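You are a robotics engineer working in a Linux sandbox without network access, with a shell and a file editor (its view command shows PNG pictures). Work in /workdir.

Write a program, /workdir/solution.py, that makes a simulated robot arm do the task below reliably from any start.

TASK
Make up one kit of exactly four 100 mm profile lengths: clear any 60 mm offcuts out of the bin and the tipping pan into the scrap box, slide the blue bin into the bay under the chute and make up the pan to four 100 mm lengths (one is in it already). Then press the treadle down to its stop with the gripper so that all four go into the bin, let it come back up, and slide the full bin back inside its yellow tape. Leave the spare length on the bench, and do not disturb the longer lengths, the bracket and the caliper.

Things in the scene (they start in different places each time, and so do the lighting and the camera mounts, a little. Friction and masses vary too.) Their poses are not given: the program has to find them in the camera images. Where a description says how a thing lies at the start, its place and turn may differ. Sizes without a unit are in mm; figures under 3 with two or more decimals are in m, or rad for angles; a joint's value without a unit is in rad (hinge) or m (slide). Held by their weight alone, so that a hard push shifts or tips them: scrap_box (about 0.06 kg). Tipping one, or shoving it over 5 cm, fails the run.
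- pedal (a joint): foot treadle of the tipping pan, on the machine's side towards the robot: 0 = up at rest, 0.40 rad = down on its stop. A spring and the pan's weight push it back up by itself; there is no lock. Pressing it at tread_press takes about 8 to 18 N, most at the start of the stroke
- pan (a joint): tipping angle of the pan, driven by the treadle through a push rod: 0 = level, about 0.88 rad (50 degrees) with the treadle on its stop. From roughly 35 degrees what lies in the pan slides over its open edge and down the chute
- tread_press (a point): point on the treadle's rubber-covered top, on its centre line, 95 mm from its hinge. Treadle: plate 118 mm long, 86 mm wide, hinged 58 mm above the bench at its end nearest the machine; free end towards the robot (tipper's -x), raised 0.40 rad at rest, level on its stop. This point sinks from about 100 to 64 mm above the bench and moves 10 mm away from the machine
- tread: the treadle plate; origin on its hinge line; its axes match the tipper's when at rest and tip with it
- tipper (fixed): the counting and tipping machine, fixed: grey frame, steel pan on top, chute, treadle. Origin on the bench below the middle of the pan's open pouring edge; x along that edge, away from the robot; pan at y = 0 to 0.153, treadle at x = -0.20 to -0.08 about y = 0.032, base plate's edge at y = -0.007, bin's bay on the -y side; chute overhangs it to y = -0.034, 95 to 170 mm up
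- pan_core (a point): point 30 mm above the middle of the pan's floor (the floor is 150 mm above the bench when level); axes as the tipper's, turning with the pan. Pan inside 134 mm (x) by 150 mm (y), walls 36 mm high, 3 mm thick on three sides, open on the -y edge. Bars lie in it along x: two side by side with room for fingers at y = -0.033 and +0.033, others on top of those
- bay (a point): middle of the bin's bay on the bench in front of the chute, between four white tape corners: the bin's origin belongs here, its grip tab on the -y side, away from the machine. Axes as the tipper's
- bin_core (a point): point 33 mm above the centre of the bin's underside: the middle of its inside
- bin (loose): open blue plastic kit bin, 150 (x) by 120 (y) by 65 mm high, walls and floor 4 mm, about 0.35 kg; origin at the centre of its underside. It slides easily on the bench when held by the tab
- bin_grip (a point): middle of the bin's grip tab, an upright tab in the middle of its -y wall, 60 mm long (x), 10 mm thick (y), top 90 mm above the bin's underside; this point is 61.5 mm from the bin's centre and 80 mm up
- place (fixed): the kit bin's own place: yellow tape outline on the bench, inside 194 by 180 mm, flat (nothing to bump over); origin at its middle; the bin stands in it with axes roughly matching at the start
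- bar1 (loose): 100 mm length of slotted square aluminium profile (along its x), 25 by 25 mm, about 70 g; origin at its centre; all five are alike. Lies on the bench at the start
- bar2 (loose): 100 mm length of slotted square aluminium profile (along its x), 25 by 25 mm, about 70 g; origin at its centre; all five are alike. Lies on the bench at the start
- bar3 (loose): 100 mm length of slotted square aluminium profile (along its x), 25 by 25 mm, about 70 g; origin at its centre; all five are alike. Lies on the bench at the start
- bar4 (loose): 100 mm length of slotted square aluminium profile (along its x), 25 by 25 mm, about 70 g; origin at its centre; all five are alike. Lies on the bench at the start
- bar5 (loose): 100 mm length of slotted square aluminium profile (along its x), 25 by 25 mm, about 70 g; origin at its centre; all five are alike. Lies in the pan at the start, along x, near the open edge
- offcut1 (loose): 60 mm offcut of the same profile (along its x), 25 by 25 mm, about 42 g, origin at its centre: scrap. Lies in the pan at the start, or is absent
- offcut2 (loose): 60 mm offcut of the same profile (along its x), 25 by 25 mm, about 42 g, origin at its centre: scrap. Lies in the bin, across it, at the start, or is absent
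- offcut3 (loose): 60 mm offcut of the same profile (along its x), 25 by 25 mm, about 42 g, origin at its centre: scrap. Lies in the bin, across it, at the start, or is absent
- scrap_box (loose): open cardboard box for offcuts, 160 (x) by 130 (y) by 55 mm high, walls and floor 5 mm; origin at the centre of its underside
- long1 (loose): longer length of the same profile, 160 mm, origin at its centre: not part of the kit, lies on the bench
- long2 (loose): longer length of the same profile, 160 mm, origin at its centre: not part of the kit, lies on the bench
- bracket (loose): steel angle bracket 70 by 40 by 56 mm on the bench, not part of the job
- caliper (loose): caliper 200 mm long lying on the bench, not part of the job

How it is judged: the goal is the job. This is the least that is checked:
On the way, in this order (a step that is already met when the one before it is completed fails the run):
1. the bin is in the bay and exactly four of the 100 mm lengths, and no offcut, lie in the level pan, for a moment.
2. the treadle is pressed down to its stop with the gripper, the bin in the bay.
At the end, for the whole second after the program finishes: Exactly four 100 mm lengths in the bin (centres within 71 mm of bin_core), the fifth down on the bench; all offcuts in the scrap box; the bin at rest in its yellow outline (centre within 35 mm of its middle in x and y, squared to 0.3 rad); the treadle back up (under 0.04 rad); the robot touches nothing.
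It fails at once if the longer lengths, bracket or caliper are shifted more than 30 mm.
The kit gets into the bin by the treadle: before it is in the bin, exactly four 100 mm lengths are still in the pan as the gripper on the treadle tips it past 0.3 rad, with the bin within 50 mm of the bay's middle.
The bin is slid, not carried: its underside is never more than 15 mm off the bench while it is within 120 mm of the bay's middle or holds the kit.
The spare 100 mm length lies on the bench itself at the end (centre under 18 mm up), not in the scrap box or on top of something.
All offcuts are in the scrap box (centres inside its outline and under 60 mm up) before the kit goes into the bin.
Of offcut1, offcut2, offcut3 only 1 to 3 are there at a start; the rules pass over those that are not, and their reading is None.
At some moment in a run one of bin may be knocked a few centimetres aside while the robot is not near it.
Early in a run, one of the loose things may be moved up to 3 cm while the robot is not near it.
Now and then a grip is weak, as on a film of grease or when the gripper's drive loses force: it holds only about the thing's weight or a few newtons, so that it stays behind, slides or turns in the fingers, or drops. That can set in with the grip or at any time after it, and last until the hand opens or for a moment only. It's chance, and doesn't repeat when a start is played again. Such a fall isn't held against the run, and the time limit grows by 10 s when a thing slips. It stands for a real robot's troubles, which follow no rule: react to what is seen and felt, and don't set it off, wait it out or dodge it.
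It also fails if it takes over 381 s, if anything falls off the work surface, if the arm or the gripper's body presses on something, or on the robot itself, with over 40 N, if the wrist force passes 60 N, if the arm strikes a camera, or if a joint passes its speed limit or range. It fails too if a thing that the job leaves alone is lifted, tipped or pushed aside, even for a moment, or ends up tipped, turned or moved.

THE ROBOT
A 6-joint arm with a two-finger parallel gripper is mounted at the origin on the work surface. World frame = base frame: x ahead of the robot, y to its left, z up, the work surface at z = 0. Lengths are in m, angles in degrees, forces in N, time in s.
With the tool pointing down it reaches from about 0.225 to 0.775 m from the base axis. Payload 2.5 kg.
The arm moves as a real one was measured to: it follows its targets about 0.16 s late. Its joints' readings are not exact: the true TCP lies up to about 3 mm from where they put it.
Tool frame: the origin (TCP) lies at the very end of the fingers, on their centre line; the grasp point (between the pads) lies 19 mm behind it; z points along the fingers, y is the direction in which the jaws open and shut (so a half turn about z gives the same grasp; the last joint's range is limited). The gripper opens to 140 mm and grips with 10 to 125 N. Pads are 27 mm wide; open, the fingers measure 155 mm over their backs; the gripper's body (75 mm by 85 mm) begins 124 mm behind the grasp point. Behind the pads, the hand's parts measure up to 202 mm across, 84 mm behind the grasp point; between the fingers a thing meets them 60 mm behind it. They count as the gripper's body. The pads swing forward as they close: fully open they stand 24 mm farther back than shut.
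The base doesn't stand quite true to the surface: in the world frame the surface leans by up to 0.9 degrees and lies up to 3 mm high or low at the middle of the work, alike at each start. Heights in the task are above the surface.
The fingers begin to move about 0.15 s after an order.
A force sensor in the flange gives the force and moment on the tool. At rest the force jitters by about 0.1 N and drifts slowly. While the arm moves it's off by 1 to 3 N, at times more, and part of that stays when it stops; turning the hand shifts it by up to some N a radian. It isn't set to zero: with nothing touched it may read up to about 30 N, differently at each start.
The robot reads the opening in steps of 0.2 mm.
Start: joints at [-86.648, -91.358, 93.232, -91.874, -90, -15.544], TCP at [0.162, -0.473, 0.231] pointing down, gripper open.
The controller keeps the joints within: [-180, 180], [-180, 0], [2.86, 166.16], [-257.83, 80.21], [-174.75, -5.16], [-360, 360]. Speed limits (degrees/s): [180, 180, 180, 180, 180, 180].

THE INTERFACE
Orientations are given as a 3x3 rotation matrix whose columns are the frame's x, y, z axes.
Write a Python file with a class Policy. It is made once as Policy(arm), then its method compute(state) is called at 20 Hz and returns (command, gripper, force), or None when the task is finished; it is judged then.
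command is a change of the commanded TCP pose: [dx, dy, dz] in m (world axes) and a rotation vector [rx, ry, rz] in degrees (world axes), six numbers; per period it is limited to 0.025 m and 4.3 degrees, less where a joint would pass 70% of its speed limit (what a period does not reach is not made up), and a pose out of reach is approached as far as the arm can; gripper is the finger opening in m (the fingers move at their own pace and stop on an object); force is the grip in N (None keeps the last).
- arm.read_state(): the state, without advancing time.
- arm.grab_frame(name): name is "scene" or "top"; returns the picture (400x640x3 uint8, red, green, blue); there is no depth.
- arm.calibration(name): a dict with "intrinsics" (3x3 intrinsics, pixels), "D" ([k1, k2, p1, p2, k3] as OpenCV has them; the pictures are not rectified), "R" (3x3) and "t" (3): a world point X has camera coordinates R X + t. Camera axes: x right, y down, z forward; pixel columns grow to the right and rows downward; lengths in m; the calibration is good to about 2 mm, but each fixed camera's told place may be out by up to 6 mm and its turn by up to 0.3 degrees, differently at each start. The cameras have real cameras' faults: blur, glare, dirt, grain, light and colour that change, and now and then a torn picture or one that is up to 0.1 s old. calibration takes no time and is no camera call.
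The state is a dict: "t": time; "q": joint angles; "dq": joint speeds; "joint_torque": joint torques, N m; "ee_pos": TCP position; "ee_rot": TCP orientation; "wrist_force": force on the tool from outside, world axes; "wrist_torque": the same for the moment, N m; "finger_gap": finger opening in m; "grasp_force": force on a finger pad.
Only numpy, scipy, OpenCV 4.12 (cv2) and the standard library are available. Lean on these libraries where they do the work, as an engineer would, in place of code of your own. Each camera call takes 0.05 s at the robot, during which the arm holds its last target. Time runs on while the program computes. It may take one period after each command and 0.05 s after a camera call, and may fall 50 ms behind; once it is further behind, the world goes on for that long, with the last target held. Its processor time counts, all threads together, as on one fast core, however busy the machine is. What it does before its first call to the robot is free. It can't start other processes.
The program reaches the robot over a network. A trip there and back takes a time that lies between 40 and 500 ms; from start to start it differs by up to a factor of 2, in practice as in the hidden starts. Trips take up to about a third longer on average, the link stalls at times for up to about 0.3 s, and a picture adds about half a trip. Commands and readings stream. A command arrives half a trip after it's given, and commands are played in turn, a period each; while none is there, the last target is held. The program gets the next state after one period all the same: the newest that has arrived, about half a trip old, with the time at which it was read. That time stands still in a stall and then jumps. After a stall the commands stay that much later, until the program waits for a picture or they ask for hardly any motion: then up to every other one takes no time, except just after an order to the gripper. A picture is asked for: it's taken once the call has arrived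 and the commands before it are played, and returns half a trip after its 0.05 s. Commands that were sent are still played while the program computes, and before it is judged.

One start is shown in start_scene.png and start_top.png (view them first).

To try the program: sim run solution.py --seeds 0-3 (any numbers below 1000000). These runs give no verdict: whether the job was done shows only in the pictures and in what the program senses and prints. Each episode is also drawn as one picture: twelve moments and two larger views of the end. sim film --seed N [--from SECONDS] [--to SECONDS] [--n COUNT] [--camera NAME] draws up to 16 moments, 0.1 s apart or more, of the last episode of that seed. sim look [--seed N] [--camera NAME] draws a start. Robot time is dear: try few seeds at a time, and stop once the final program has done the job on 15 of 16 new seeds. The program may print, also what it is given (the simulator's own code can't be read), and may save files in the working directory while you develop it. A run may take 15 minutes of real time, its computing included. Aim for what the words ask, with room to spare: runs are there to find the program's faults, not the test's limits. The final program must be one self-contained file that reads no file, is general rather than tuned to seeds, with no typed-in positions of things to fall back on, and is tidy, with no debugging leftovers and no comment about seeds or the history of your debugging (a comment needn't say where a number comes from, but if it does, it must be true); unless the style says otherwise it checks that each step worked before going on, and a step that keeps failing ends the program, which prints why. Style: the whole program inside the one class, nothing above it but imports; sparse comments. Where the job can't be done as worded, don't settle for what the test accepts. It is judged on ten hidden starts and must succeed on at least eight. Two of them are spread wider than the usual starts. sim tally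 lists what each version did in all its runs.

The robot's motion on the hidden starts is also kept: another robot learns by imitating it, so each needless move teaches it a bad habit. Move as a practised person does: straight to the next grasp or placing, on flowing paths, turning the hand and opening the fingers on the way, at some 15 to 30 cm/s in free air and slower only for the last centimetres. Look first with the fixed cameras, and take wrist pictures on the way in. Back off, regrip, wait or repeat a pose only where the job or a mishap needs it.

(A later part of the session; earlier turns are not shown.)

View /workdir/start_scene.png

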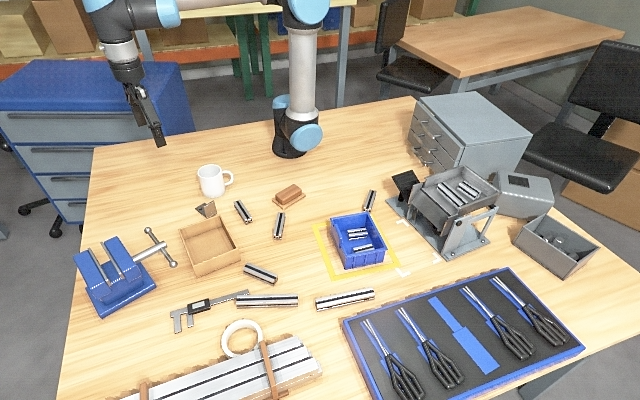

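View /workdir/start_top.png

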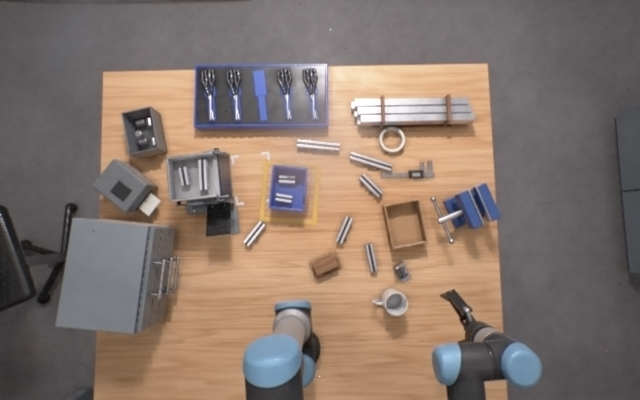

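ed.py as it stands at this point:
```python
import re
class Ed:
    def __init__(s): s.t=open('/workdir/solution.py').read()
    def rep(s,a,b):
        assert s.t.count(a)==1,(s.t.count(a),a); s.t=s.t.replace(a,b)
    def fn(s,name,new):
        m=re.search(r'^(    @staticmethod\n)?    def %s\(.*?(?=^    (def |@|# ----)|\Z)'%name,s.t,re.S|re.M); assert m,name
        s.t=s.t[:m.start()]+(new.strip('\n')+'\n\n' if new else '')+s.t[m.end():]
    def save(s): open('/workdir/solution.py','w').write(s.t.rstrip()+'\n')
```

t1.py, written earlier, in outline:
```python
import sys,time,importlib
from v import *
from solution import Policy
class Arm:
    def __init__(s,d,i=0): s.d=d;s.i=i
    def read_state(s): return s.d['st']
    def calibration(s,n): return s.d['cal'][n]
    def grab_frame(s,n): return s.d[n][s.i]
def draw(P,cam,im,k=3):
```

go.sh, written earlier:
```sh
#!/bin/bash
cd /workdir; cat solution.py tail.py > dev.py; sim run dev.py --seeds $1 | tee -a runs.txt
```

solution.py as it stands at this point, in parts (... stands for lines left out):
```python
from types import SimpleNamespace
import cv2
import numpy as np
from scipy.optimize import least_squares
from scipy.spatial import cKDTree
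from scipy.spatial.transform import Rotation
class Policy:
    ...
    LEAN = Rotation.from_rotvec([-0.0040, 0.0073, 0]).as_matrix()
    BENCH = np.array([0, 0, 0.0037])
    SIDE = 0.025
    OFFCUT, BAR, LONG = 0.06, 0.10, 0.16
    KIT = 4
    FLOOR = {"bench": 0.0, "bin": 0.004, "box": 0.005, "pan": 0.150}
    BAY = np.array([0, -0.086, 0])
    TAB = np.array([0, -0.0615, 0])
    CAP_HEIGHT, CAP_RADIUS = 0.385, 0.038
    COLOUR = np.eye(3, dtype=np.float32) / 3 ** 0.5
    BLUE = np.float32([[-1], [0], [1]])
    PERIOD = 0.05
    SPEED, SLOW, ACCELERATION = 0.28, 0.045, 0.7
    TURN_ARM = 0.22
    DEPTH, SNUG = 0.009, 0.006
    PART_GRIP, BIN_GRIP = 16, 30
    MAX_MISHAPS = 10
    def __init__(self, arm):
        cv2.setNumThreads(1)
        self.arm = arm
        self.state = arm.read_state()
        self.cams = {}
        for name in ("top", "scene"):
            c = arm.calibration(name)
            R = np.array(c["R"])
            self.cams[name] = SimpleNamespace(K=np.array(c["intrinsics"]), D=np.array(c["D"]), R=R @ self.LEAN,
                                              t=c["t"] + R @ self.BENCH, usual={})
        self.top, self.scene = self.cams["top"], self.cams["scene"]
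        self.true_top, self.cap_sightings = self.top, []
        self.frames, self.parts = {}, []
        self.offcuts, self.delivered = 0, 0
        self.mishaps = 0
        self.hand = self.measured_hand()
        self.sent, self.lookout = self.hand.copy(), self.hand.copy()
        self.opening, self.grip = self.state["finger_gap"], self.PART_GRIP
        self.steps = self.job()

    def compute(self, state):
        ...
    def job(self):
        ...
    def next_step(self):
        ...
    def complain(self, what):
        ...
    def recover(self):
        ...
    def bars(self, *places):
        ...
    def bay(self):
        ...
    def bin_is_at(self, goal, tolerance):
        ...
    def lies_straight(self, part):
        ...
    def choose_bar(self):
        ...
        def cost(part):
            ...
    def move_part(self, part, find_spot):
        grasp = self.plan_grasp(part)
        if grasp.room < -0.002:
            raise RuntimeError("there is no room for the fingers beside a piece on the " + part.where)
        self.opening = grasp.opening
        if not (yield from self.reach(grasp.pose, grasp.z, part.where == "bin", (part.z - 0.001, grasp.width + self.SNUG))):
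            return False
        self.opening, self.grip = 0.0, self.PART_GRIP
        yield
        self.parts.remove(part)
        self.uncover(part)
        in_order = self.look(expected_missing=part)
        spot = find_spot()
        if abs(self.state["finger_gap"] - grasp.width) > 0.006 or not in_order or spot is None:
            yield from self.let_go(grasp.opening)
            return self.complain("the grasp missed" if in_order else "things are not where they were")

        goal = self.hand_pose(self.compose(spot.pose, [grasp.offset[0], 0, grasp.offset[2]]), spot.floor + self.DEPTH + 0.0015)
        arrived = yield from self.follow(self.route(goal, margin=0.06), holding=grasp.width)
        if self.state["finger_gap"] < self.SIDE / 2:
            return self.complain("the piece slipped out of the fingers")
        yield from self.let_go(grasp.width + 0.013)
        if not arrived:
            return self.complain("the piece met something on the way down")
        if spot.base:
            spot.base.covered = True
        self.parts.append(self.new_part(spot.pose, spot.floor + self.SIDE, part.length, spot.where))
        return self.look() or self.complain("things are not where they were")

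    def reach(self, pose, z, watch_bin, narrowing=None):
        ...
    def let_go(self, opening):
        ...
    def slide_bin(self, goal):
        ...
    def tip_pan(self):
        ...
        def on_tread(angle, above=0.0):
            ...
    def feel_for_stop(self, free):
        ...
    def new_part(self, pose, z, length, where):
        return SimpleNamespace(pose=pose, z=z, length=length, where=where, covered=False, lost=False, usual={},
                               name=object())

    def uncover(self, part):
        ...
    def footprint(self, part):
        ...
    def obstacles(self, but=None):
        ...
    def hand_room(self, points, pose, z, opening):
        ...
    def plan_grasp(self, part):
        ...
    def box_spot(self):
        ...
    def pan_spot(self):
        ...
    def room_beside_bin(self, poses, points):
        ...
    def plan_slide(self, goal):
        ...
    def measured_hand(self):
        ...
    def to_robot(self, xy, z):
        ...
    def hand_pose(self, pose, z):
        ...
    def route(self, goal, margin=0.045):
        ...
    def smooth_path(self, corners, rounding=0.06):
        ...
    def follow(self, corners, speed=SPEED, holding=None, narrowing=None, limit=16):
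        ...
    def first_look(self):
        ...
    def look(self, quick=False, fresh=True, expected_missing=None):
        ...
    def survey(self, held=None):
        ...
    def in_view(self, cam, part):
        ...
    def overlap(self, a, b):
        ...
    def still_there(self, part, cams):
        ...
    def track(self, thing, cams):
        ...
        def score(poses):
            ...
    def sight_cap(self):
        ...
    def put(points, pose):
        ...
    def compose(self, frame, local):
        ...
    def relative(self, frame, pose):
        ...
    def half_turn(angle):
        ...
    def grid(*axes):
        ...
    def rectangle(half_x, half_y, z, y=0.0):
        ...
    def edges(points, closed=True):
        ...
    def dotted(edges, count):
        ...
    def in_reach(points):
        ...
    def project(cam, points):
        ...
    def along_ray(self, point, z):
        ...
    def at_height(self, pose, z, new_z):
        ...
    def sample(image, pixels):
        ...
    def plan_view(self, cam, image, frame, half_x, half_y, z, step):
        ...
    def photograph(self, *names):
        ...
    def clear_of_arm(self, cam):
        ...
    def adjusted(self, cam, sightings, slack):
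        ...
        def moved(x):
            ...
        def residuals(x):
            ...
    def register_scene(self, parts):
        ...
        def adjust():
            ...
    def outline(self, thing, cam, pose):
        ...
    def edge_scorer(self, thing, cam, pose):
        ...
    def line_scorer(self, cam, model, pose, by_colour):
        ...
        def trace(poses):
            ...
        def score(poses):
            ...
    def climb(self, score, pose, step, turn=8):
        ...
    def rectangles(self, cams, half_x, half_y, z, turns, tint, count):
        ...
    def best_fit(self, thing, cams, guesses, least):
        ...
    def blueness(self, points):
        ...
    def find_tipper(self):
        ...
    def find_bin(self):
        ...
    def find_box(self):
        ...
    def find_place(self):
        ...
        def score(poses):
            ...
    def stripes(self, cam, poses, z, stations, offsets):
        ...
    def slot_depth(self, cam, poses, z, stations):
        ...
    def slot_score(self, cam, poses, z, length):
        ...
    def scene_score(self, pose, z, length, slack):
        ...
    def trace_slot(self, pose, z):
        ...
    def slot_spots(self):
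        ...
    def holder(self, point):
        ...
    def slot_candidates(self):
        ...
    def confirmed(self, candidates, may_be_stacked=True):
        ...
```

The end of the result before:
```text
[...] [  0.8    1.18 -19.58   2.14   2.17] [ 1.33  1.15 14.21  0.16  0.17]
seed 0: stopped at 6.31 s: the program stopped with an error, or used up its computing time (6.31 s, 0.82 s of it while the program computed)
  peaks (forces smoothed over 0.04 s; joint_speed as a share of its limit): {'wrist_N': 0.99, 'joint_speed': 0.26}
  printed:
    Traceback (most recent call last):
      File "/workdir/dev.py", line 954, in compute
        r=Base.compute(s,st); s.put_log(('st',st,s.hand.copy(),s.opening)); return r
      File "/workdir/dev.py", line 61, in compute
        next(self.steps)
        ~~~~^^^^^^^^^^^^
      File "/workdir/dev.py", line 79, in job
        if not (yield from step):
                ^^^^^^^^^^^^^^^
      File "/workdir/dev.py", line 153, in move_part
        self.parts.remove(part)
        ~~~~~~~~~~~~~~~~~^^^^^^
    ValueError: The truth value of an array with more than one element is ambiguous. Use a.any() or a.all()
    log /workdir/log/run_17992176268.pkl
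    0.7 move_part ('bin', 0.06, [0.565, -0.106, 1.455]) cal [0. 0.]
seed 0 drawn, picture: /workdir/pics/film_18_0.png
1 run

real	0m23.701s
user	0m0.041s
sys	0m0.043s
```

```bash
cd /workdir; python3 - <<'E'
from ed import Ed
e=Ed()
e.rep("self.parts.remove(part)","self.parts = [p for p in self.parts if p is not part]")
e.rep(", usual={},\n                               name=object())",", usual={})")
e.save()
E
wc solution.py; time ./go.sh 0
```

```text
  935  5674 50055 solution.py
seed 0: stopped at 132.32 s: the program stopped with an error, or used up its computing time (132.32 s, 6.33 s of it while the program computed)
  peaks (forces smoothed over 0.04 s; joint_speed as a share of its limit): {'wrist_N': 52.98, 'joint_speed': 0.29}
  printed:
    Traceback (most recent call last):
      File "/workdir/dev.py", line 953, in compute
        r=Base.compute(s,st); s.put_log(('st',st,s.hand.copy(),s.opening)); return r
      File "/workdir/dev.py", line 61, in compute
        next(self.steps)
        ~~~~^^^^^^^^^^^^
      File "/workdir/dev.py", line 83, in job
        yield from self.recover()
      File "/workdir/dev.py", line 112, in recover
        self.photograph("scene", "top")
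        ~~~~~~~~~~~~~~~^^^^^^^^^^^^^^^^
      File "/workdir/dev.py", line 641, in photograph
        pictures = [self.arm.grab_frame(name) for name in names]
                    ~~~~~~~~~~~~~~~~~~~^^^^^^
      File "/workdir/dev.py", line 944, in grab_frame
        im=s.a.grab_frame(n); s.o.put_log(('pic',n,im,s.a.read_state())); return im
                              ~~~~~~~~~~~^^^^^^^^^^^^^^^^^^^^^^^^^^^^^^^
      File "/workdir/dev.py", line 950, in put_log
        def put_log(s,x): pickle.dump(x,s.f); s.f.flush()
                          ~~~~~~~~~~~^^^^^^^
    OSError: [Errno 27] File too large
    log /workdir/log/run_17992176542.pkl
    0.7 move_part ('bin', 0.06, [0.565, -0.106, 1.455]) cal [0. 0.]
      10.8 box moved [-3. -4. 24.]
    10.8 move_part ('bin', 0.06, [0.637, -0.111, 1.631]) cal [-2. -3.]
      13.7 box moved [  2.   4. -20.]
    19.5 move_part ('pan', 0.06, [0.523, 0.36, -0.05]) cal [-1.5 -3.7]
      30.4 box moved [ 1. -4. 32.]
    30.4 move_part ('bench', 0.1, [0.422, 0.133, 2.321]) cal [-1.5 -4.8]
      34.8 box moved [  3.   4. -36.]
      38.5 box moved [-2. -4. 20.]
    38.5 move_part ('bench', 0.1, [0.455, -0.0, 2.154]) cal [-2.  -4.5]
    39.1 s: the fingers met something
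      40.1 survey False box60 box60 ben100 ben100 ben100 ben100 pan100 pan100 ben160 ben160
      41.2 survey False box60 box60 ben100 ben100 ben100 ben100 pan100 pan100 ben160 ben160
      42.2 survey False box60 box60 ben100 ben100 ben100 ben100 pan100 pan100 ben160 ben160
    42.2 s: a piece cannot be seen; going on with the rest
    42.2 move_part ('bench', 0.1, [0.516, 0.146, 0.147]) cal [-2.  -4.5]
      45.8 survey False box60 box60 ben100 ben100 ben100 pan100 ben160 ben160
      45.8 pan 0.1 [ 0.518  0.294 -0.065] lost
      45.8 pan 0.1 [ 0.521  0.362 -0.12 ] lost
    46.0 s: things are not where they were
      50.6 survey False box60 box60 ben100 ben100 ben100 ben100 pan100 ben160 ben160
      51.6 survey False box60 box60 ben100 ben100 ben100 ben100 pan100 ben160 ben160
      52.6 survey False box60 box60 ben100 ben100 ben100 ben100 pan100 ben160 ben160
    52.6 s: a piece cannot be seen; going on with the rest
    52.6 move_part ('bench', 0.1, [0.516, 0.146, 0.147]) cal [-2.2 -4.1]
    57.8 s: the grasp missed
      62.2 survey False box60 box60 ben100 ben100 ben100 ben100 pan100 ben160 ben160
      63.3 survey False box60 box60 ben100 ben100 ben100 ben100 pan100 ben160 ben160
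      64.3 survey False box60 box60 ben100 ben100 ben100 ben100 pan100 ben160 ben160
    64.3 s: a piece cannot be seen; going on with the rest
    64.3 move_part ('bench', 0.1, [0.516, 0.146, 0.147]) cal [-2.5 -3.6]
    69.6 s: the grasp missed
      74.0 survey False box60 box60 ben100 ben100 ben100 ben100 pan100 ben160 ben160
      75.1 survey False box60 box60 ben100 ben100 ben100 ben100 pan100 ben160 ben160
      76.0 survey False box60 box60 ben100 ben100 ben100 ben100 pan100 ben160 ben160
    76.0 s: a piece cannot be seen; going on with the rest
    76.0 move_part ('bench', 0.1, [0.516, 0.146, 0.147]) cal [-2.7 -2.8]
    81.4 s: the grasp missed
      85.8 survey False box60 box60 ben100 ben100 ben100 ben100 pan100 ben160 ben160
      86.8 survey False box60 box60 ben100 ben100 ben100 ben100 pan100 ben160 ben160
      87.8 survey False box60 box60 ben100 ben100 ben100 ben100 pan100 ben160 ben160
    87.8 s: a piece cannot be seen; going on with the rest
    87.8 move_part ('bench', 0.1, [0.516, 0.146, 0.147]) cal [-2.9 -1.7]
    93.2 s: the grasp missed
      97.7 survey False box60 box60 ben100 ben100 ben100 ben100 pan100 ben160 ben160
      98.7 survey False box60 box60 ben100 ben100 ben100 ben100 pan100 ben160 ben160
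      99.7 survey False box60 box60 ben100 ben100 ben100 ben100 pan100 ben160 ben160
    99.7 s: a piece cannot be seen; going on with the rest
    99.7 move_part ('bench', 0.1, [0.516, 0.146, 0.147]) cal [-3.1 -0.8]
    104.8 s: the grasp missed
      109.3 survey False box60 box60 ben100 ben100 ben100 ben100 pan100 ben160 ben160
      110.3 survey False box60 box60 ben100 ben100 ben100 ben100 pan100 ben160 ben160
      111.3 survey False box60 box60 ben100 ben100 ben100 ben100 pan100 ben160 ben160
    111.3 s: a piece cannot be seen; going on with the rest
    111.3 move_part ('bench', 0.1, [0.516, 0.146, 0.147]) cal [-3.2 -0.2]
    116.5 s: the grasp missed
      121.0 survey False box60 box60 ben100 ben100 ben100 ben100 pan100 ben160 ben160
      122.0 survey False box60 box60 ben100 ben100 ben100 ben100 pan100 ben160 ben160
      123.0 survey False box60 box60 ben100 ben100 ben100 ben100 pan100 ben160 ben160
    123.0 s: a piece cannot be seen; going on with the rest
    123.0 move_part ('bench', 0.1, [0.516, 0.146, 0.147]) cal [-3.3  0.1]
    128.1 s: the grasp missed
seed 0 drawn, picture: /workdir/pics/film_19_0.png
1 run

real	4m13.964s
user	0m0.043s
sys	0m0.024s
```

View /workdir/pics/film_19_0.png

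```bash
cd /workdir; cat > lg.py <<'E'
from t1 import *
import glob
from types import SimpleNamespace as NS
def read(f):
    if not f.startswith('/'): f=glob.glob('/workdir/log/run_*%s.pkl'%f)[0]
    L=[];h=open(f,'rb')
    while 1:
        try: x=pickle.load(h)
        except Exception: return L
        if x[0]=='pic' and isinstance(x[2],str): x=(x[0],x[1],cv2.imread(x[2]),x[3])
        L.append(x)
def at(L,t):
    """policy with the beliefs and pictures of the first belief record at or after t"""
    pics={}
    for x in L:
        if x[0]=='pic': pics[x[1]]=x[2]
        if x[0]=='belief' and x[3]['t']>=t: break
    P=Policy(Arm({'cal':L[0][1],'st':x[3],'top':[pics['top']],'scene':[pics['scene']]}))
    P.frames=dict(x[4]);P.parts=[NS(**p) for p in x[5]];P.scene.R,P.scene.t=x[6]['scene']
    P.true_top=NS(K=P.top.K,D=P.top.D,R=x[6]['true'][0],t=x[6]['true'][1])
    P.photograph('top','scene');return P,pics
def show(f,ts,over=True):
    L=read(f);ims=[]
    for t in ts:
        P,pics=at(L,t);print(P.state['t'])
        if over: ims+=[draw(P,P.top,pics['top'],3)[300:960,380:1400],draw(P,P.scene,pics['scene'],3)[330:990,480:1500]]
        else: ims+=[cv2.resize(pics[n],None,fx=3,fy=3,interpolation=cv2.INTER_CUBIC)[a:a+660,b:b+1020] for n,a,b in(('top',300,380),('scene',330,480))]
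    cv2.imwrite('pics/a.png',grid(ims,2))
def trace(f,t0,t1,k=1):
    for x in [x for x in read(f) if x[0]=='st' and t0<=x[1]['t']<=t1][::k]:
        s=x[1];print('%.2f'%s['t'],(x[2][:3]*1e3).round(1),(((s['ee_pos']-Policy.BENCH)@Policy.LEAN)*1e3).round(1),s['wrist_force'].round(1),round(x[3]*1e3),round(s['finger_gap']*1e3,1),round(s['grasp_force'],1))
if __name__=='__main__':
    a=sys.argv
    if a[1]=='tr': trace(a[2],float(a[3]),float(a[4]),int(a[5]) if len(a)>5 else 1)
    else: show(a[2],[float(t) for t in a[3:]],a[1]=='ov')
E
python3 lg.py ov 6542 38 40 45; python3 lg.py tr 6542 36 39.3; python3 lg.py tr 6542 44.5 46; python3 lg.py tr 6542 0 11 3
```

View /workdir/pics/a.png

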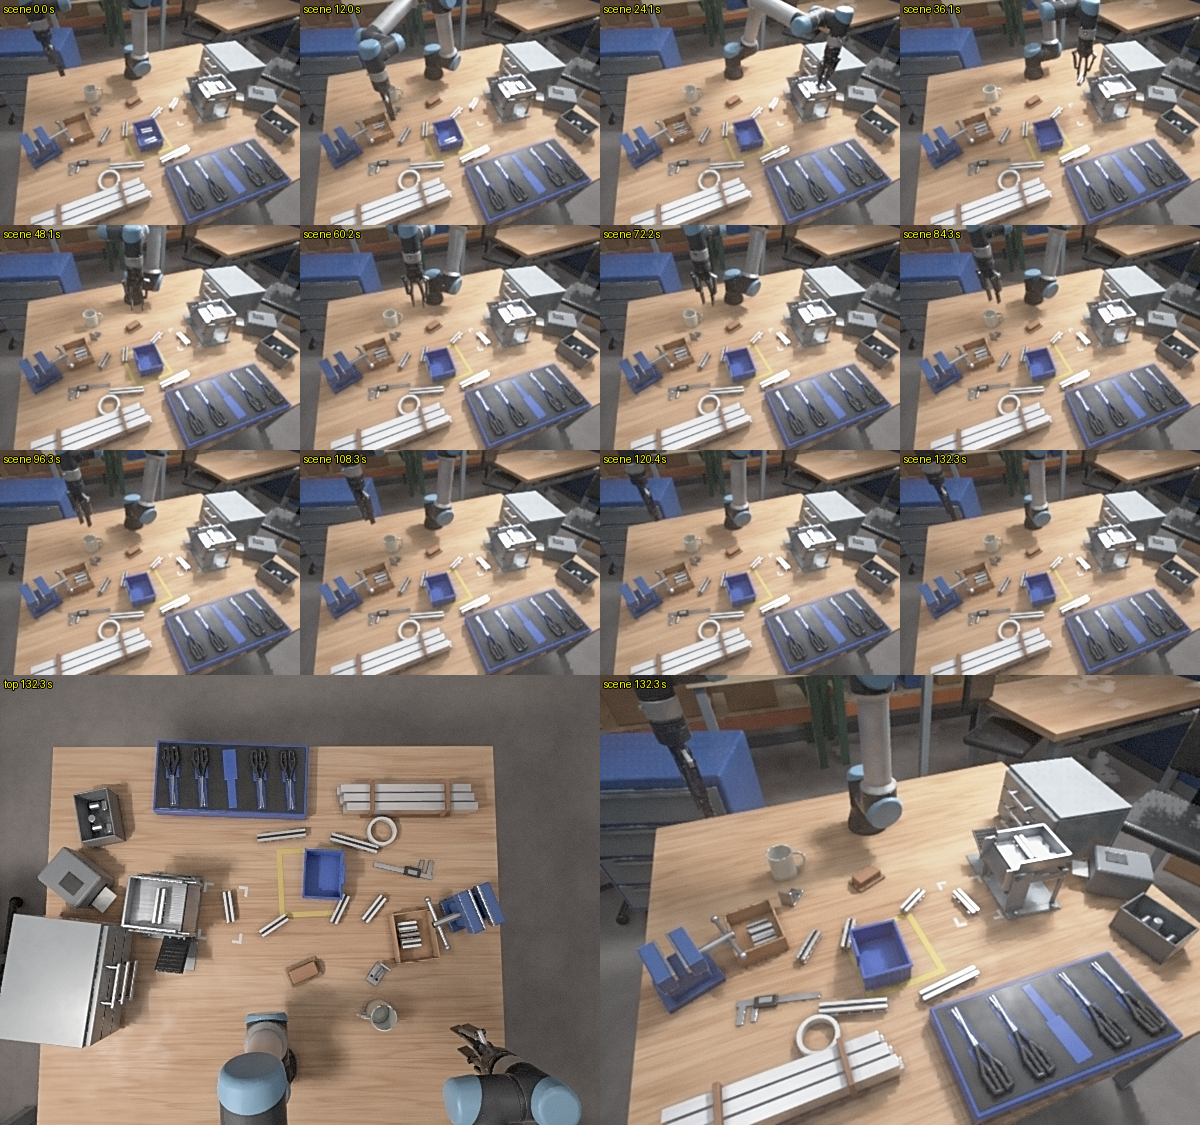

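```text
38.525
40.1167
45.7917
36.01 [447.8 193.7 245.2] [426.4 140.6 175.3] [  3.7  11.4 -20.4] 0 24.1 16.2
36.07 [452.4 204.7 246.2] [428.  144.5 190.7] [  4.   12.9 -19.7] 0 24.1 16.2
36.12 [457.1 215.6 246.8] [429.6 148.4 203.1] [  2.6  10.9 -19.8] 0 24.1 16.2
36.17 [461.7 226.6 247. ] [431.4 152.7 214.2] [  2.7  11.9 -20.4] 0 24.1 16.2
36.21 [466.3 237.6 247. ] [433.  156.7 222. ] [  2.2  10.  -20.7] 0 24.1 16.2
36.24 [471.  248.6 247. ] [434.5 160.1 227.2] [  1.5  10.6 -20.7] 0 24.1 16.2
36.27 [475.6 259.6 247. ] [436.  164.  231.4] [  2.5  11.4 -19.7] 0 24.1 16.2
36.37 [480.2 270.6 247. ] [441.2 176.6 239.4] [  2.1   9.5 -20.9] 0 24.1 16.2
36.39 [484.9 281.6 247. ] [442.8 180.6 240.9] [  1.7  11.5 -21.3] 0 24.1 16.2
36.47 [489.5 292.5 247. ] [448.6 194.3 244.1] [  2.5  10.9 -20.8] 0 24.1 16.2
36.49 [494.1 303.5 247. ] [450.7 199.2 244.8] [  2.2  10.2 -20.9] 0 24.1 16.2
36.54 [498.8 314.5 246.9] [455.1 209.5 245.9] [  3.6  10.2 -20.6] 0 24.1 16.2
36.62 [503.4 325.5 245.8] [461.8 225.5 246.7] [  1.7  12.3 -20.5] 0 24.1 16.2
36.62 [507.7 335.6 242.9] [462.6 227.2 246.8] [  1.4  11.1 -21.7] 0 24.1 16.2
36.67 [511.1 343.8 238.4] [467.2 238.1 247. ] [  2.9  10.5 -21.8] 0 24.1 16.2
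36.77 [513.7 350.  232.4] [475.6 258.1 247.2] [  1.3  11.6 -20.1] 0 24.1 16.2
36.82 [515.6 354.4 225.1] [480.2 269.1 247.3] [  1.8   9.8 -21.1] 0 24.1 16.2
36.87 [516.8 357.1 216.2] [484.9 280.1 247.3] [  0.3  10.  -20.6] 0 24.1 16.2
36.92 [517.2 358.3 205.8] [489.5 291.1 247.3] [  2.   11.3 -21.4] 0 24.1 16.2
36.97 [517.3 358.3 196.5] [494.2 302.1 247.1] [  1.3  10.8 -20.8] 0 24.1 16.2
36.99 [517.3 358.3 188.9] [496.5 307.5 246.8] [  2.2  10.1 -20.1] 0 24.1 16.2
37.03 [517.3 358.3 183.1] [500.3 316.5 245.8] [  2.2   8.8 -20.4] 0 24.1 16.2
37.11 [517.3 358.3 179.2] [506.4 331.  241.9] [  0.8   9.4 -19.5] 0 24.1 16.2
37.16 [517.3 358.3 176.8] [509.7 339.1 237.6] [  0.9  11.1 -19.8] 0 24.1 16.2
37.22 [517.3 358.3 174.5] [512.7 346.6 230.8] [  1.3   9.5 -19.2] 0 24.1 16.2
37.26 [517.3 358.3 172.3] [514.3 350.5 224.7] [  0.6  10.2 -19.1] 0 24.1 16.2
37.32 [517.3 358.3 170. ] [515.8 354.3 215. ] [  0.9  10.  -20.7] 0 24.1 16.2
37.37 [517.3 358.3 167.8] [516.5 356.1 206.4] [  1.3  11.1 -19.5] 0 24.1 16.2
37.41 [517.3 358.3 165.5] [516.8 357.  199.5] [  1.3  10.3 -21.1] 0 24.1 16.2
37.47 [517.3 358.3 163.3] [517.  357.7 191.3] [ -0.   10.1 -22.6] 0 24.1 16.2
37.52 [517.3 358.3 161.4] [517.  357.9 185.8] [  0.5   9.3 -21.8] 0 24.1 16.2
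37.56 [517.3 358.3 160.6] [517.1 358.1 182.2] [  0.5   9.7 -21.7] 0 24.1 16.2
37.61 [517.3 358.3 160.5] [517.1 358.2 178.7] [  0.4   9.5 -21.7] 0 24.1 16.2
37.64 [517.3 358.3 160.5] [517.2 358.2 176.7] [ -0.1   9.9 -20.7] 38 24.1 16.2
37.72 [517.3 358.3 161.5] [517.2 358.3 172.8] [  0.4   9.5 -20.4] 70 24.1 16.2
38.55 [517.3 358.3 164.3] [517.3 358.3 160.5] [  0.9   9.7 -19.9] 70 38.1 0.0
38.59 [517.3 358.3 168.9] [517.3 358.3 160.5] [  1.1   9.4 -19.9] 70 38.1 0.0
38.67 [517.3 358.3 175.2] [517.3 358.3 160.5] [  0.8   9.6 -20. ] 70 38.1 0.0
38.73 [517.3 358.3 183.2] [517.3 358.3 160.5] [  0.9   9.7 -19.9] 70 38.1 0.0
38.77 [517.3 358.3 193. ] [517.3 358.3 160.5] [  0.8   9.5 -19.9] 70 38.1 0.0
38.83 [517.2 357.7 203.2] [517.3 358.3 160.5] [  0.8   9.8 -20.3] 70 38.1 0.0
38.87 [516.7 355.2 211.4] [517.2 358.3 160.7] [  0.7   9.7 -20.1] 70 38.1 0.0
38.92 [515.9 350.9 218.1] [517.2 358.3 161.1] [  1.   10.  -20.3] 70 38.8 0.0
38.94 [514.8 344.4 223.5] [517.2 358.3 161.6] [  1.3  10.5 -21.2] 70 43.9 0.0
39.02 [513.3 335.7 227.7] [517.1 358.3 165.1] [  0.9   9.8 -21.7] 70 64.6 0.0
39.08 [511.3 325.  230.5] [517.  357.6 168.9] [ -0.7   1.7 -26.9] 70 69.6 4.4
39.12 [516.9 356.8 174.1] [516.9 356.8 173.1] [ -1.6  -4.3 -29.1] 70 69.6 7.4
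39.13 [516.9 356.8 175.1] [516.8 356.4 175.1] [ -2.4  -7.7 -30.3] 70 69.6 9.1
39.18 [516.9 356.8 177.9] [516.7 354.9 181.9] [ -5.7 -18.5 -34.2] 70 69.6 14.8
39.25 [516.3 352.  193. ] [516.3 352.  192. ] [ -7.6 -32.  -41.9] 70 69.6 21.5
39.30 [516.3 352.  194.1] [515.7 349.1 199.4] [ -8.3 -36.5 -46.3] 48 69.6 23.5
44.55 [513.  141.3  17.5] [510.3 122.  114. ] [ -0.2   7.6 -20.7] 31 48.0 0.0
44.62 [513.  141.3  15.3] [510.1 121.8  98.3] [  0.3   7.9 -21.2] 31 48.0 0.0
44.66 [513.  141.3  13. ] [510.  121.8  89.7] [  1.1   7.9 -20.6] 31 48.0 0.0
44.69 [513.  141.3  10.8] [509.9 121.8  83.6] [ -0.    8.3 -21.4] 31 48.0 0.0
44.74 [513.  141.3   9.5] [509.7 121.7  75.9] [ -0.9   8.  -22.1] 31 48.0 0.0
44.77 [513.  141.3   9. ] [509.6 121.7  72.7] [  0.1   8.8 -20.9] 31 48.0 0.0
44.82 [513.  141.3   9. ] [509.6 121.7  67.5] [ -0.3   9.2 -20.9] 0 48.0 0.0
44.89 [513.  141.3   9. ] [509.6 121.7  61.9] [  0.5   8.7 -19.7] 48 48.0 0.0
0.00 [ 161.  -473.3  226.6] [ 160.3 -474.   226.8] [  6.4  12.  -20.2] 39 140.0 0.0
1.49 [ 170.8 -464.4  224.3] [ 160.3 -474.   226.8] [  6.4  11.9 -20.2] 39 140.0 0.0
1.62 [ 191.9 -445.2  219.4] [ 160.3 -474.   226.8] [  6.4  11.9 -19.9] 39 140.0 0.0
1.80 [ 221.6 -418.3  212.4] [ 162.6 -471.9  226.2] [  5.4  11.4 -20.7] 39 128.0 0.0
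1.93 [ 251.8 -390.9  205.3] [ 171.6 -463.8  224.1] [  6.2  11.5 -19.8] 39 94.7 0.0
2.08 [ 281.9 -363.5  198.2] [ 190.6 -446.9  219.7] [  5.5  11.3 -20.4] 39 59.3 0.0
2.24 [ 312.1 -336.1  191.2] [ 217.8 -422.4  213.4] [  6.5  10.9 -19.8] 39 39.0 0.0
2.36 [ 342.3 -308.7  184.1] [ 240.  -402.4  208.2] [  5.5  12.2 -20.8] 39 39.0 0.0
2.54 [ 372.4 -281.3  177. ] [ 276.6 -369.3  199.7] [  4.9  11.6 -20.1] 39 39.0 0.0
2.70 [ 402.6 -253.9  169.9] [ 308.3 -340.5  192.2] [  6.8  12.7 -21.5] 39 39.0 0.0
2.85 [ 432.8 -226.5  162.9] [ 338.5 -313.2  185.2] [  7.5  10.4 -19.4] 39 39.0 0.0
2.98 [ 462.9 -199.1  155.8] [ 365.2 -288.8  178.9] [  7.   10.4 -19.8] 39 39.0 0.0
3.16 [ 493.1 -171.7  148.7] [ 400.4 -256.9  170.6] [  6.9  11.4 -21. ] 39 39.0 0.0
3.29 [ 523.2 -144.3  141.3] [ 427.1 -232.6  164.4] [  7.8  11.1 -20.7] 39 39.0 0.0
3.44 [ 546.4 -123.3  132.5] [ 457.3 -205.2  157.3] [  7.4  11.2 -19. ] 39 39.0 0.0
3.60 [ 557.1 -113.5  124.5] [ 489.1 -176.3  149.9] [  6.8  10.9 -21.9] 39 39.0 0.0
3.75 [ 560.3 -110.6  119.2] [ 518.6 -149.4  142.4] [  8.4  11.4 -20.8] 39 39.0 0.0
3.90 [ 563.3 -107.9  113.9] [ 541.9 -127.9  133.8] [  9.   11.1 -21.3] 39 39.0 0.0
4.03 [ 565.4 -106.   110. ] [ 552.9 -117.5  127.1] [  8.6  12.4 -20.3] 39 39.0 0.0
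5.08 [ 564.9 -105.1  106.3] [ 565.5 -105.9  110. ] [  8.1  11.  -19.9] 39 39.0 0.0
5.24 [ 562.2 -101.5   87.9] [ 565.5 -105.9  110. ] [  8.  11. -20.] 39 39.0 0.0
5.39 [560.7 -99.6  55.9] [ 565.5 -105.9  109.8] [  8.2  11.1 -19.6] 39 39.0 0.0
5.53 [560.6 -99.5  34. ] [ 564.8 -104.9  104.7] [  8.9  10.6 -19.1] 39 39.0 0.0
5.69 [560.6 -99.5  25.8] [ 562.8 -101.9   85.8] [  8.8  11.3 -18.1] 31 39.0 0.0
5.82 [560.6 -99.5  19.1] [ 561.4 -100.2   62.4] [  8.5  10.6 -20.2] 31 39.0 0.0
5.98 [560.6 -99.5  13.4] [560.7 -99.6  39. ] [  8.9  12.  -20. ] 31 39.0 0.0
6.14 [560.6 -99.5  14. ] [560.6 -99.5  27.5] [  8.3  11.3 -19.8] 0 33.3 0.0
7.08 [560.6 -99.5  27.7] [560.9 -99.6  13.5] [  6.7  12.3 -12.3] 0 24.1 17.5
7.25 [560.6 -99.5  57.1] [560.9 -99.6  13.5] [  6.4  12.3 -12.2] 0 24.1 17.5
7.41 [560.5 -99.8  98.4] [560.5 -99.4  15.3] [  8.3  11.4 -21.4] 0 24.1 16.8
7.57 [ 555.2 -110.3  131.7] [560.5 -99.4  29.6] [  8.8  11.5 -22.7] 0 24.1 16.8
7.72 [ 542.8 -134.8  147.9] [560.8 -99.6  58.4] [  8.5  11.8 -22.2] 0 24.1 16.8
7.87 [ 524.4 -171.3  150. ] [ 560.4 -101.4   96.6] [  9.2  12.3 -19.9] 0 24.1 16.8
8.02 [ 505.7 -208.4  148.5] [ 554.9 -112.4  128.2] [  8.8  11.5 -20.4] 0 24.1 16.8
8.17 [ 487.  -245.5  145.1] [ 542.5 -136.8  144.8] [  7.4  12.2 -19.5] 0 24.1 16.8
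8.29 [ 468.4 -282.3  139.9] [ 528.3 -165.   148.7] [  9.6  11.5 -20.9] 0 24.1 16.8
8.47 [ 449.8 -319.2  134.3] [ 506.8 -207.7  148.1] [  7.4  11.3 -20.7] 0 24.1 16.8
8.59 [ 431.3 -356.   128.6] [ 491.3 -238.5  145.6] [  8.3  11.6 -21.5] 0 24.1 16.8
8.77 [ 412.7 -392.8  122.8] [ 469.6 -281.4  139.9] [  9.8  11.8 -20.9] 0 24.1 16.8
8.92 [ 397.  -423.8  107.1] [ 451.  -318.2  134.4] [  7.2  12.  -19.6] 0 24.1 16.8
9.07 [ 390.1 -437.7   78.4] [ 432.4 -355.   128.8] [  7.   10.9 -20. ] 0 24.1 16.8
9.21 [ 389.6 -438.6   47.7] [ 415.1 -389.5  122.3] [  6.4  10.4 -21.4] 0 24.1 16.8
9.37 [ 389.6 -438.6   33. ] [ 399.3 -420.6  105.6] [  6.8  11.2 -20. ] 0 24.1 16.8
9.45 [ 389.6 -438.6   26.2] [ 394.2 -430.6   91.4] [  7.4  10.9 -18.7] 0 24.1 16.8
9.65 [ 389.6 -438.6   19.5] [ 390.  -437.9   52.9] [  8.   10.5 -20.8] 0 24.1 16.8
9.82 [ 389.6 -438.6   15.5] [ 389.6 -438.4   35.7] [  7.9  12.  -20.9] 0 24.1 16.8
10.80 [ 389.6 -438.6   19.3] [ 389.6 -438.6   15.5] [  7.4  12.  -20. ] 39 38.1 0.0
10.94 [ 389.6 -438.6   38.2] [ 389.6 -438.6   15.5] [  7.5  11.9 -19.7] 39 38.1 0.0
```

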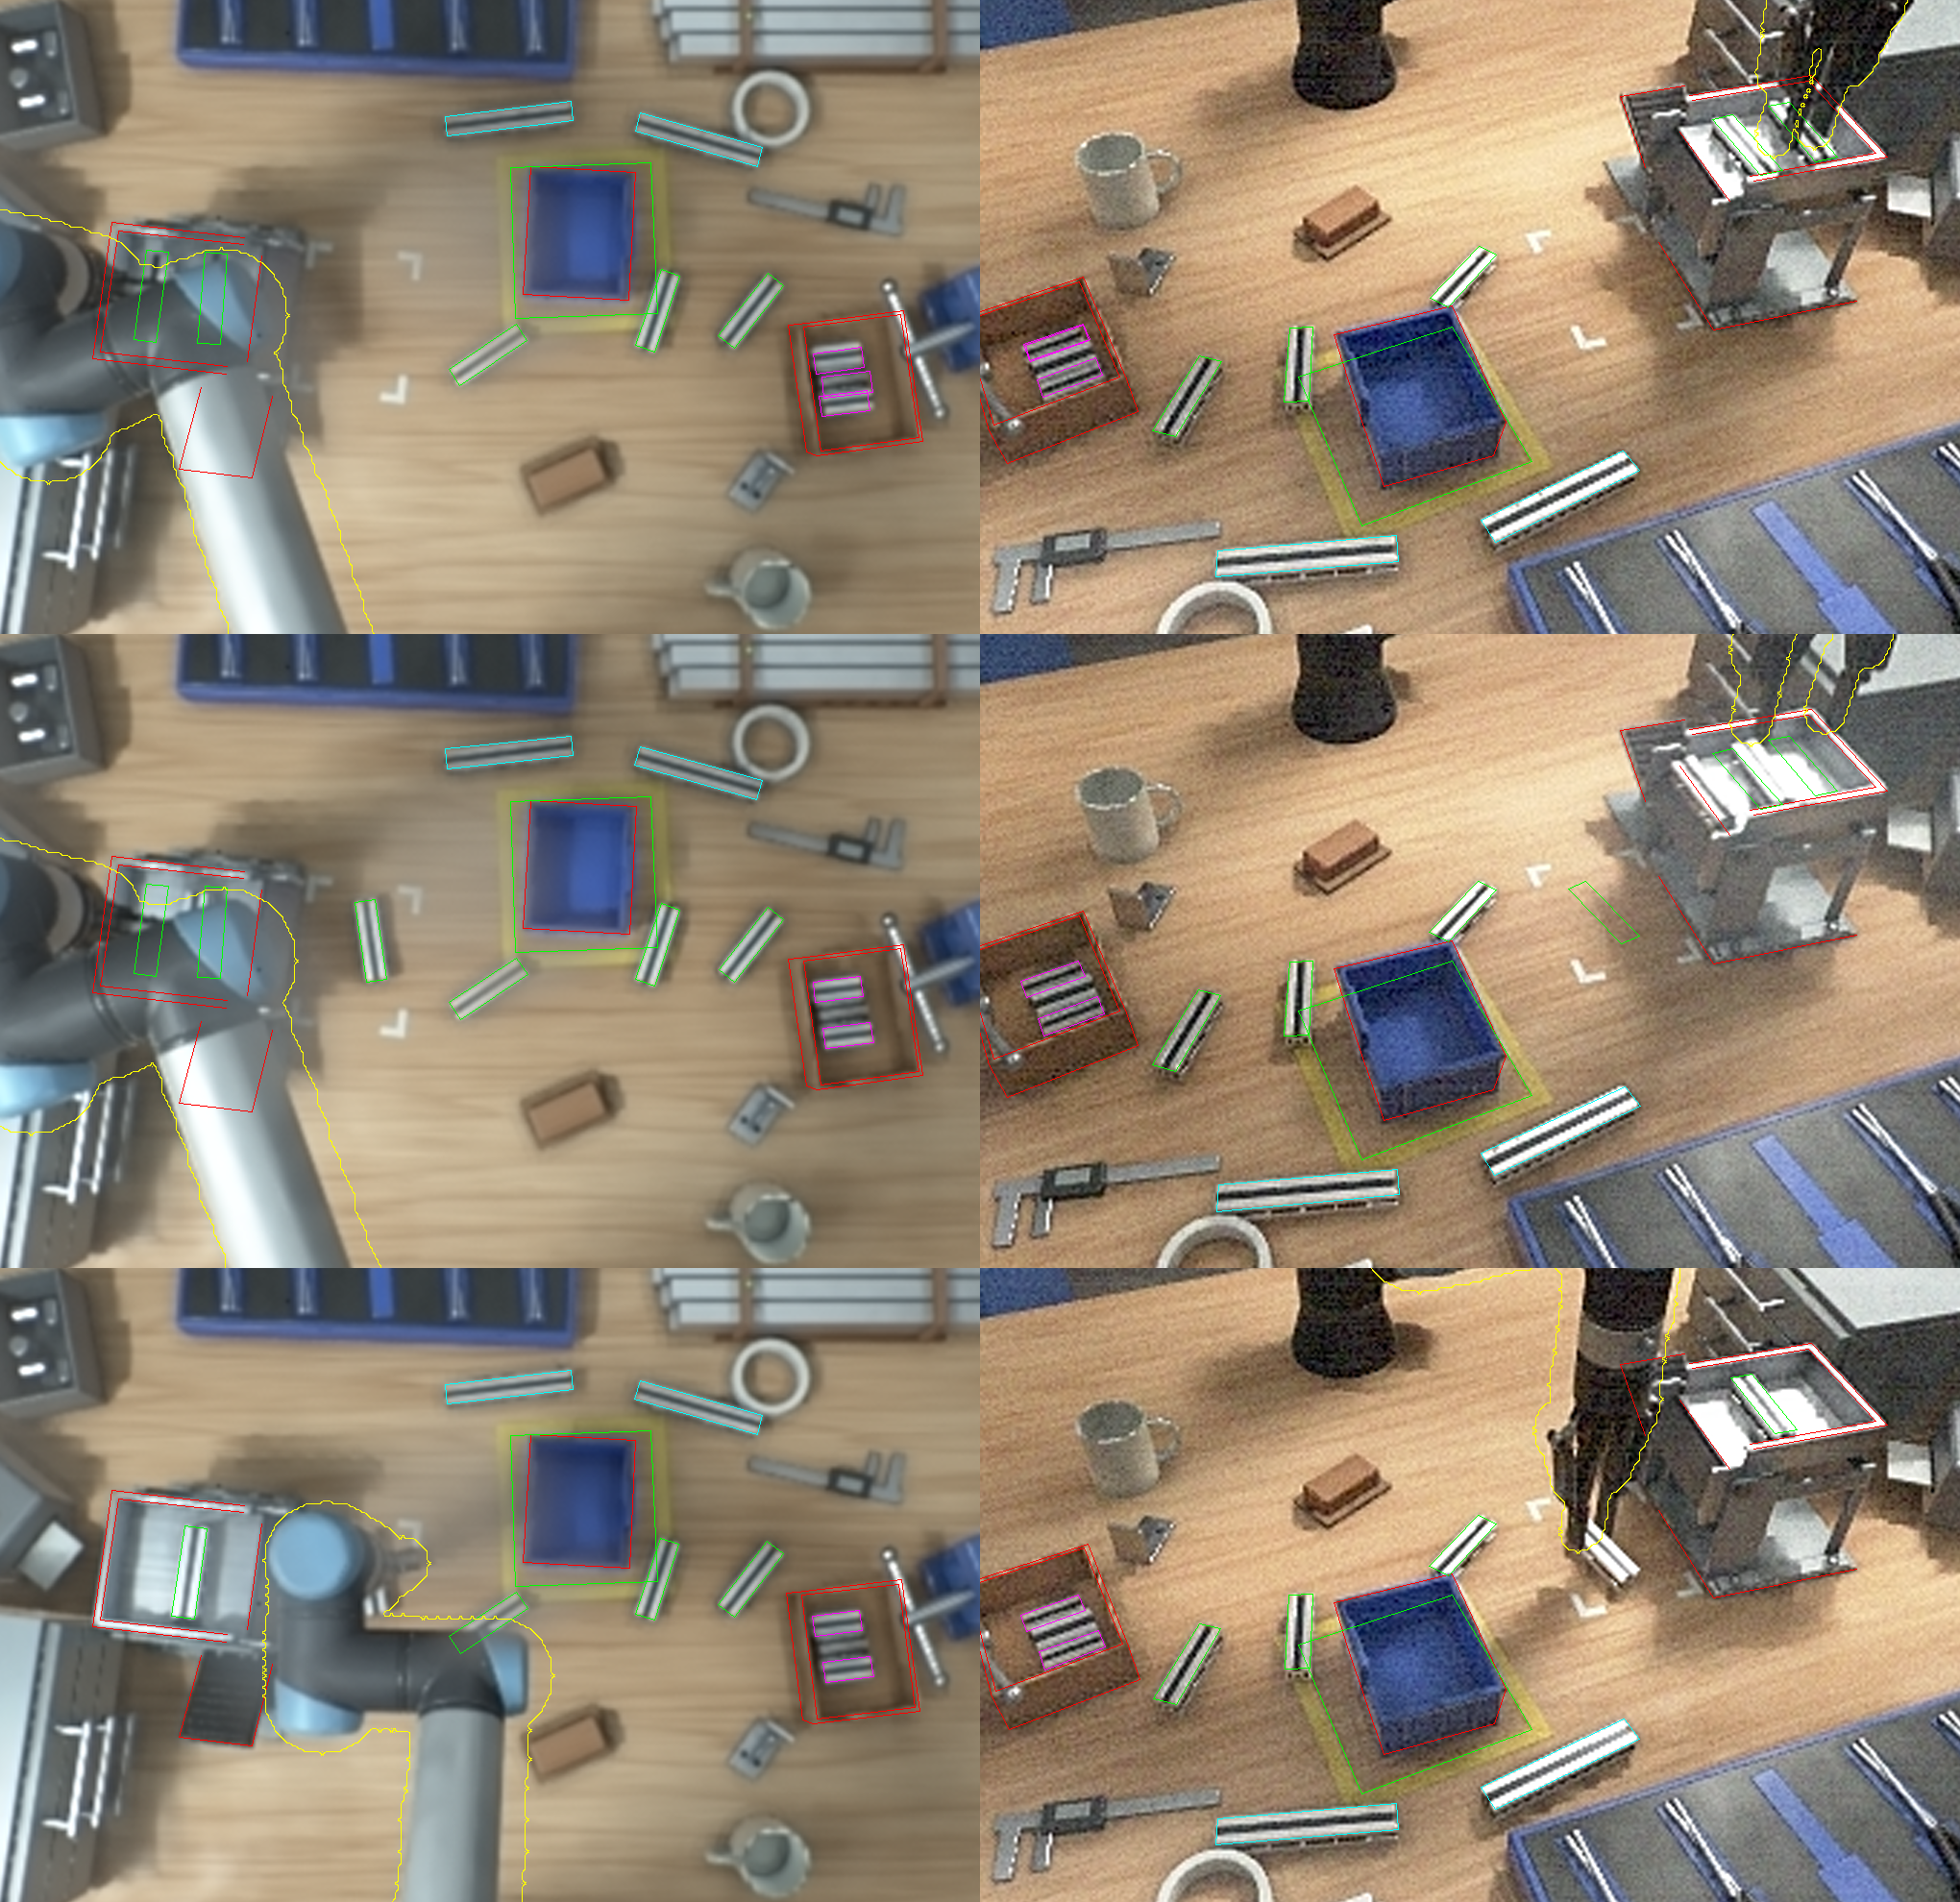

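```bash
cd /workdir; df -h . | tail -1; cat > cap.py <<'E'
from lg import *
L=read(sys.argv[1]);ims=[]
P=Policy(Arm({'cal':L[0][1],'st':L[0][2]}))
last=None
for x in L:
    if x[0]=='pic' and x[1]=='top' and 2<x[3]['t']<70:
        P.arm.d.update(st=x[3],top=[x[2]]);P.photograph('top');h=P.measured_hand()
        if last is not None and np.linalg.norm(h-last)<.005: continue
        last=h;P.cap_sightings=[];P.sight_cap()
        cap=h[:3]+P.CAP_HEIGHT*P.LEAN[2]
        if P.cap_sightings: print(h.round(3),(P.cap_sightings[0][1]-P.project(P.top,cap)).round(2))
        o=P.plan_view(P.top,x[2],[*cap[:2],0],.07,.07,cap[2],.0004)[0][::-1,::-1].copy();cv2.circle(o,(175,175),95,(255,0,0),1);ims.append(o)
cv2.imwrite('pics/a.png',grid(ims[:15],5))
E
python3 cap.py 6542
```

View /workdir/pics/a.png

```text
/dev/vda        252G  2.0G   80G   3% /
[ 0.565 -0.106  0.11  -1.687] [ 2.62 -1.98]
[ 0.561 -0.1    0.014 -1.687] [-1.77  0.01]
[ 0.39  -0.439  0.015 -1.456] [-1.77 -0.28]
[ 0.635 -0.114  0.014 -1.51 ] [-0.88  0.01]
[ 0.443 -0.438  0.016 -1.452] [-4.11 -0.26]
[ 0.521  0.358  0.159 -0.05 ] [-1.69 -1.38]
[ 0.415 -0.443  0.04  -1.468] [-1.77  1.24]
[ 0.42   0.128  0.009 -0.82 ] [ 2.96 -1.8 ]
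[ 0.517  0.358  0.16  -0.12 ] [-1.7  -1.38]
[ 0.513  0.332  0.228 -0.2  ] [-1.46 -1.9 ]
[0.51  0.122 0.044 0.147] [ 1.53 -1.23]
[ 0.157 -0.494  0.261 -1.241] [-0.14 -1.79]
[0.509 0.122 0.044 0.147] [ 1.54 -1.54]
[ 0.157 -0.494  0.261 -1.241] [-0.14 -1.79]
[0.509 0.123 0.044 0.147] [ 1.54 -1.54]
```

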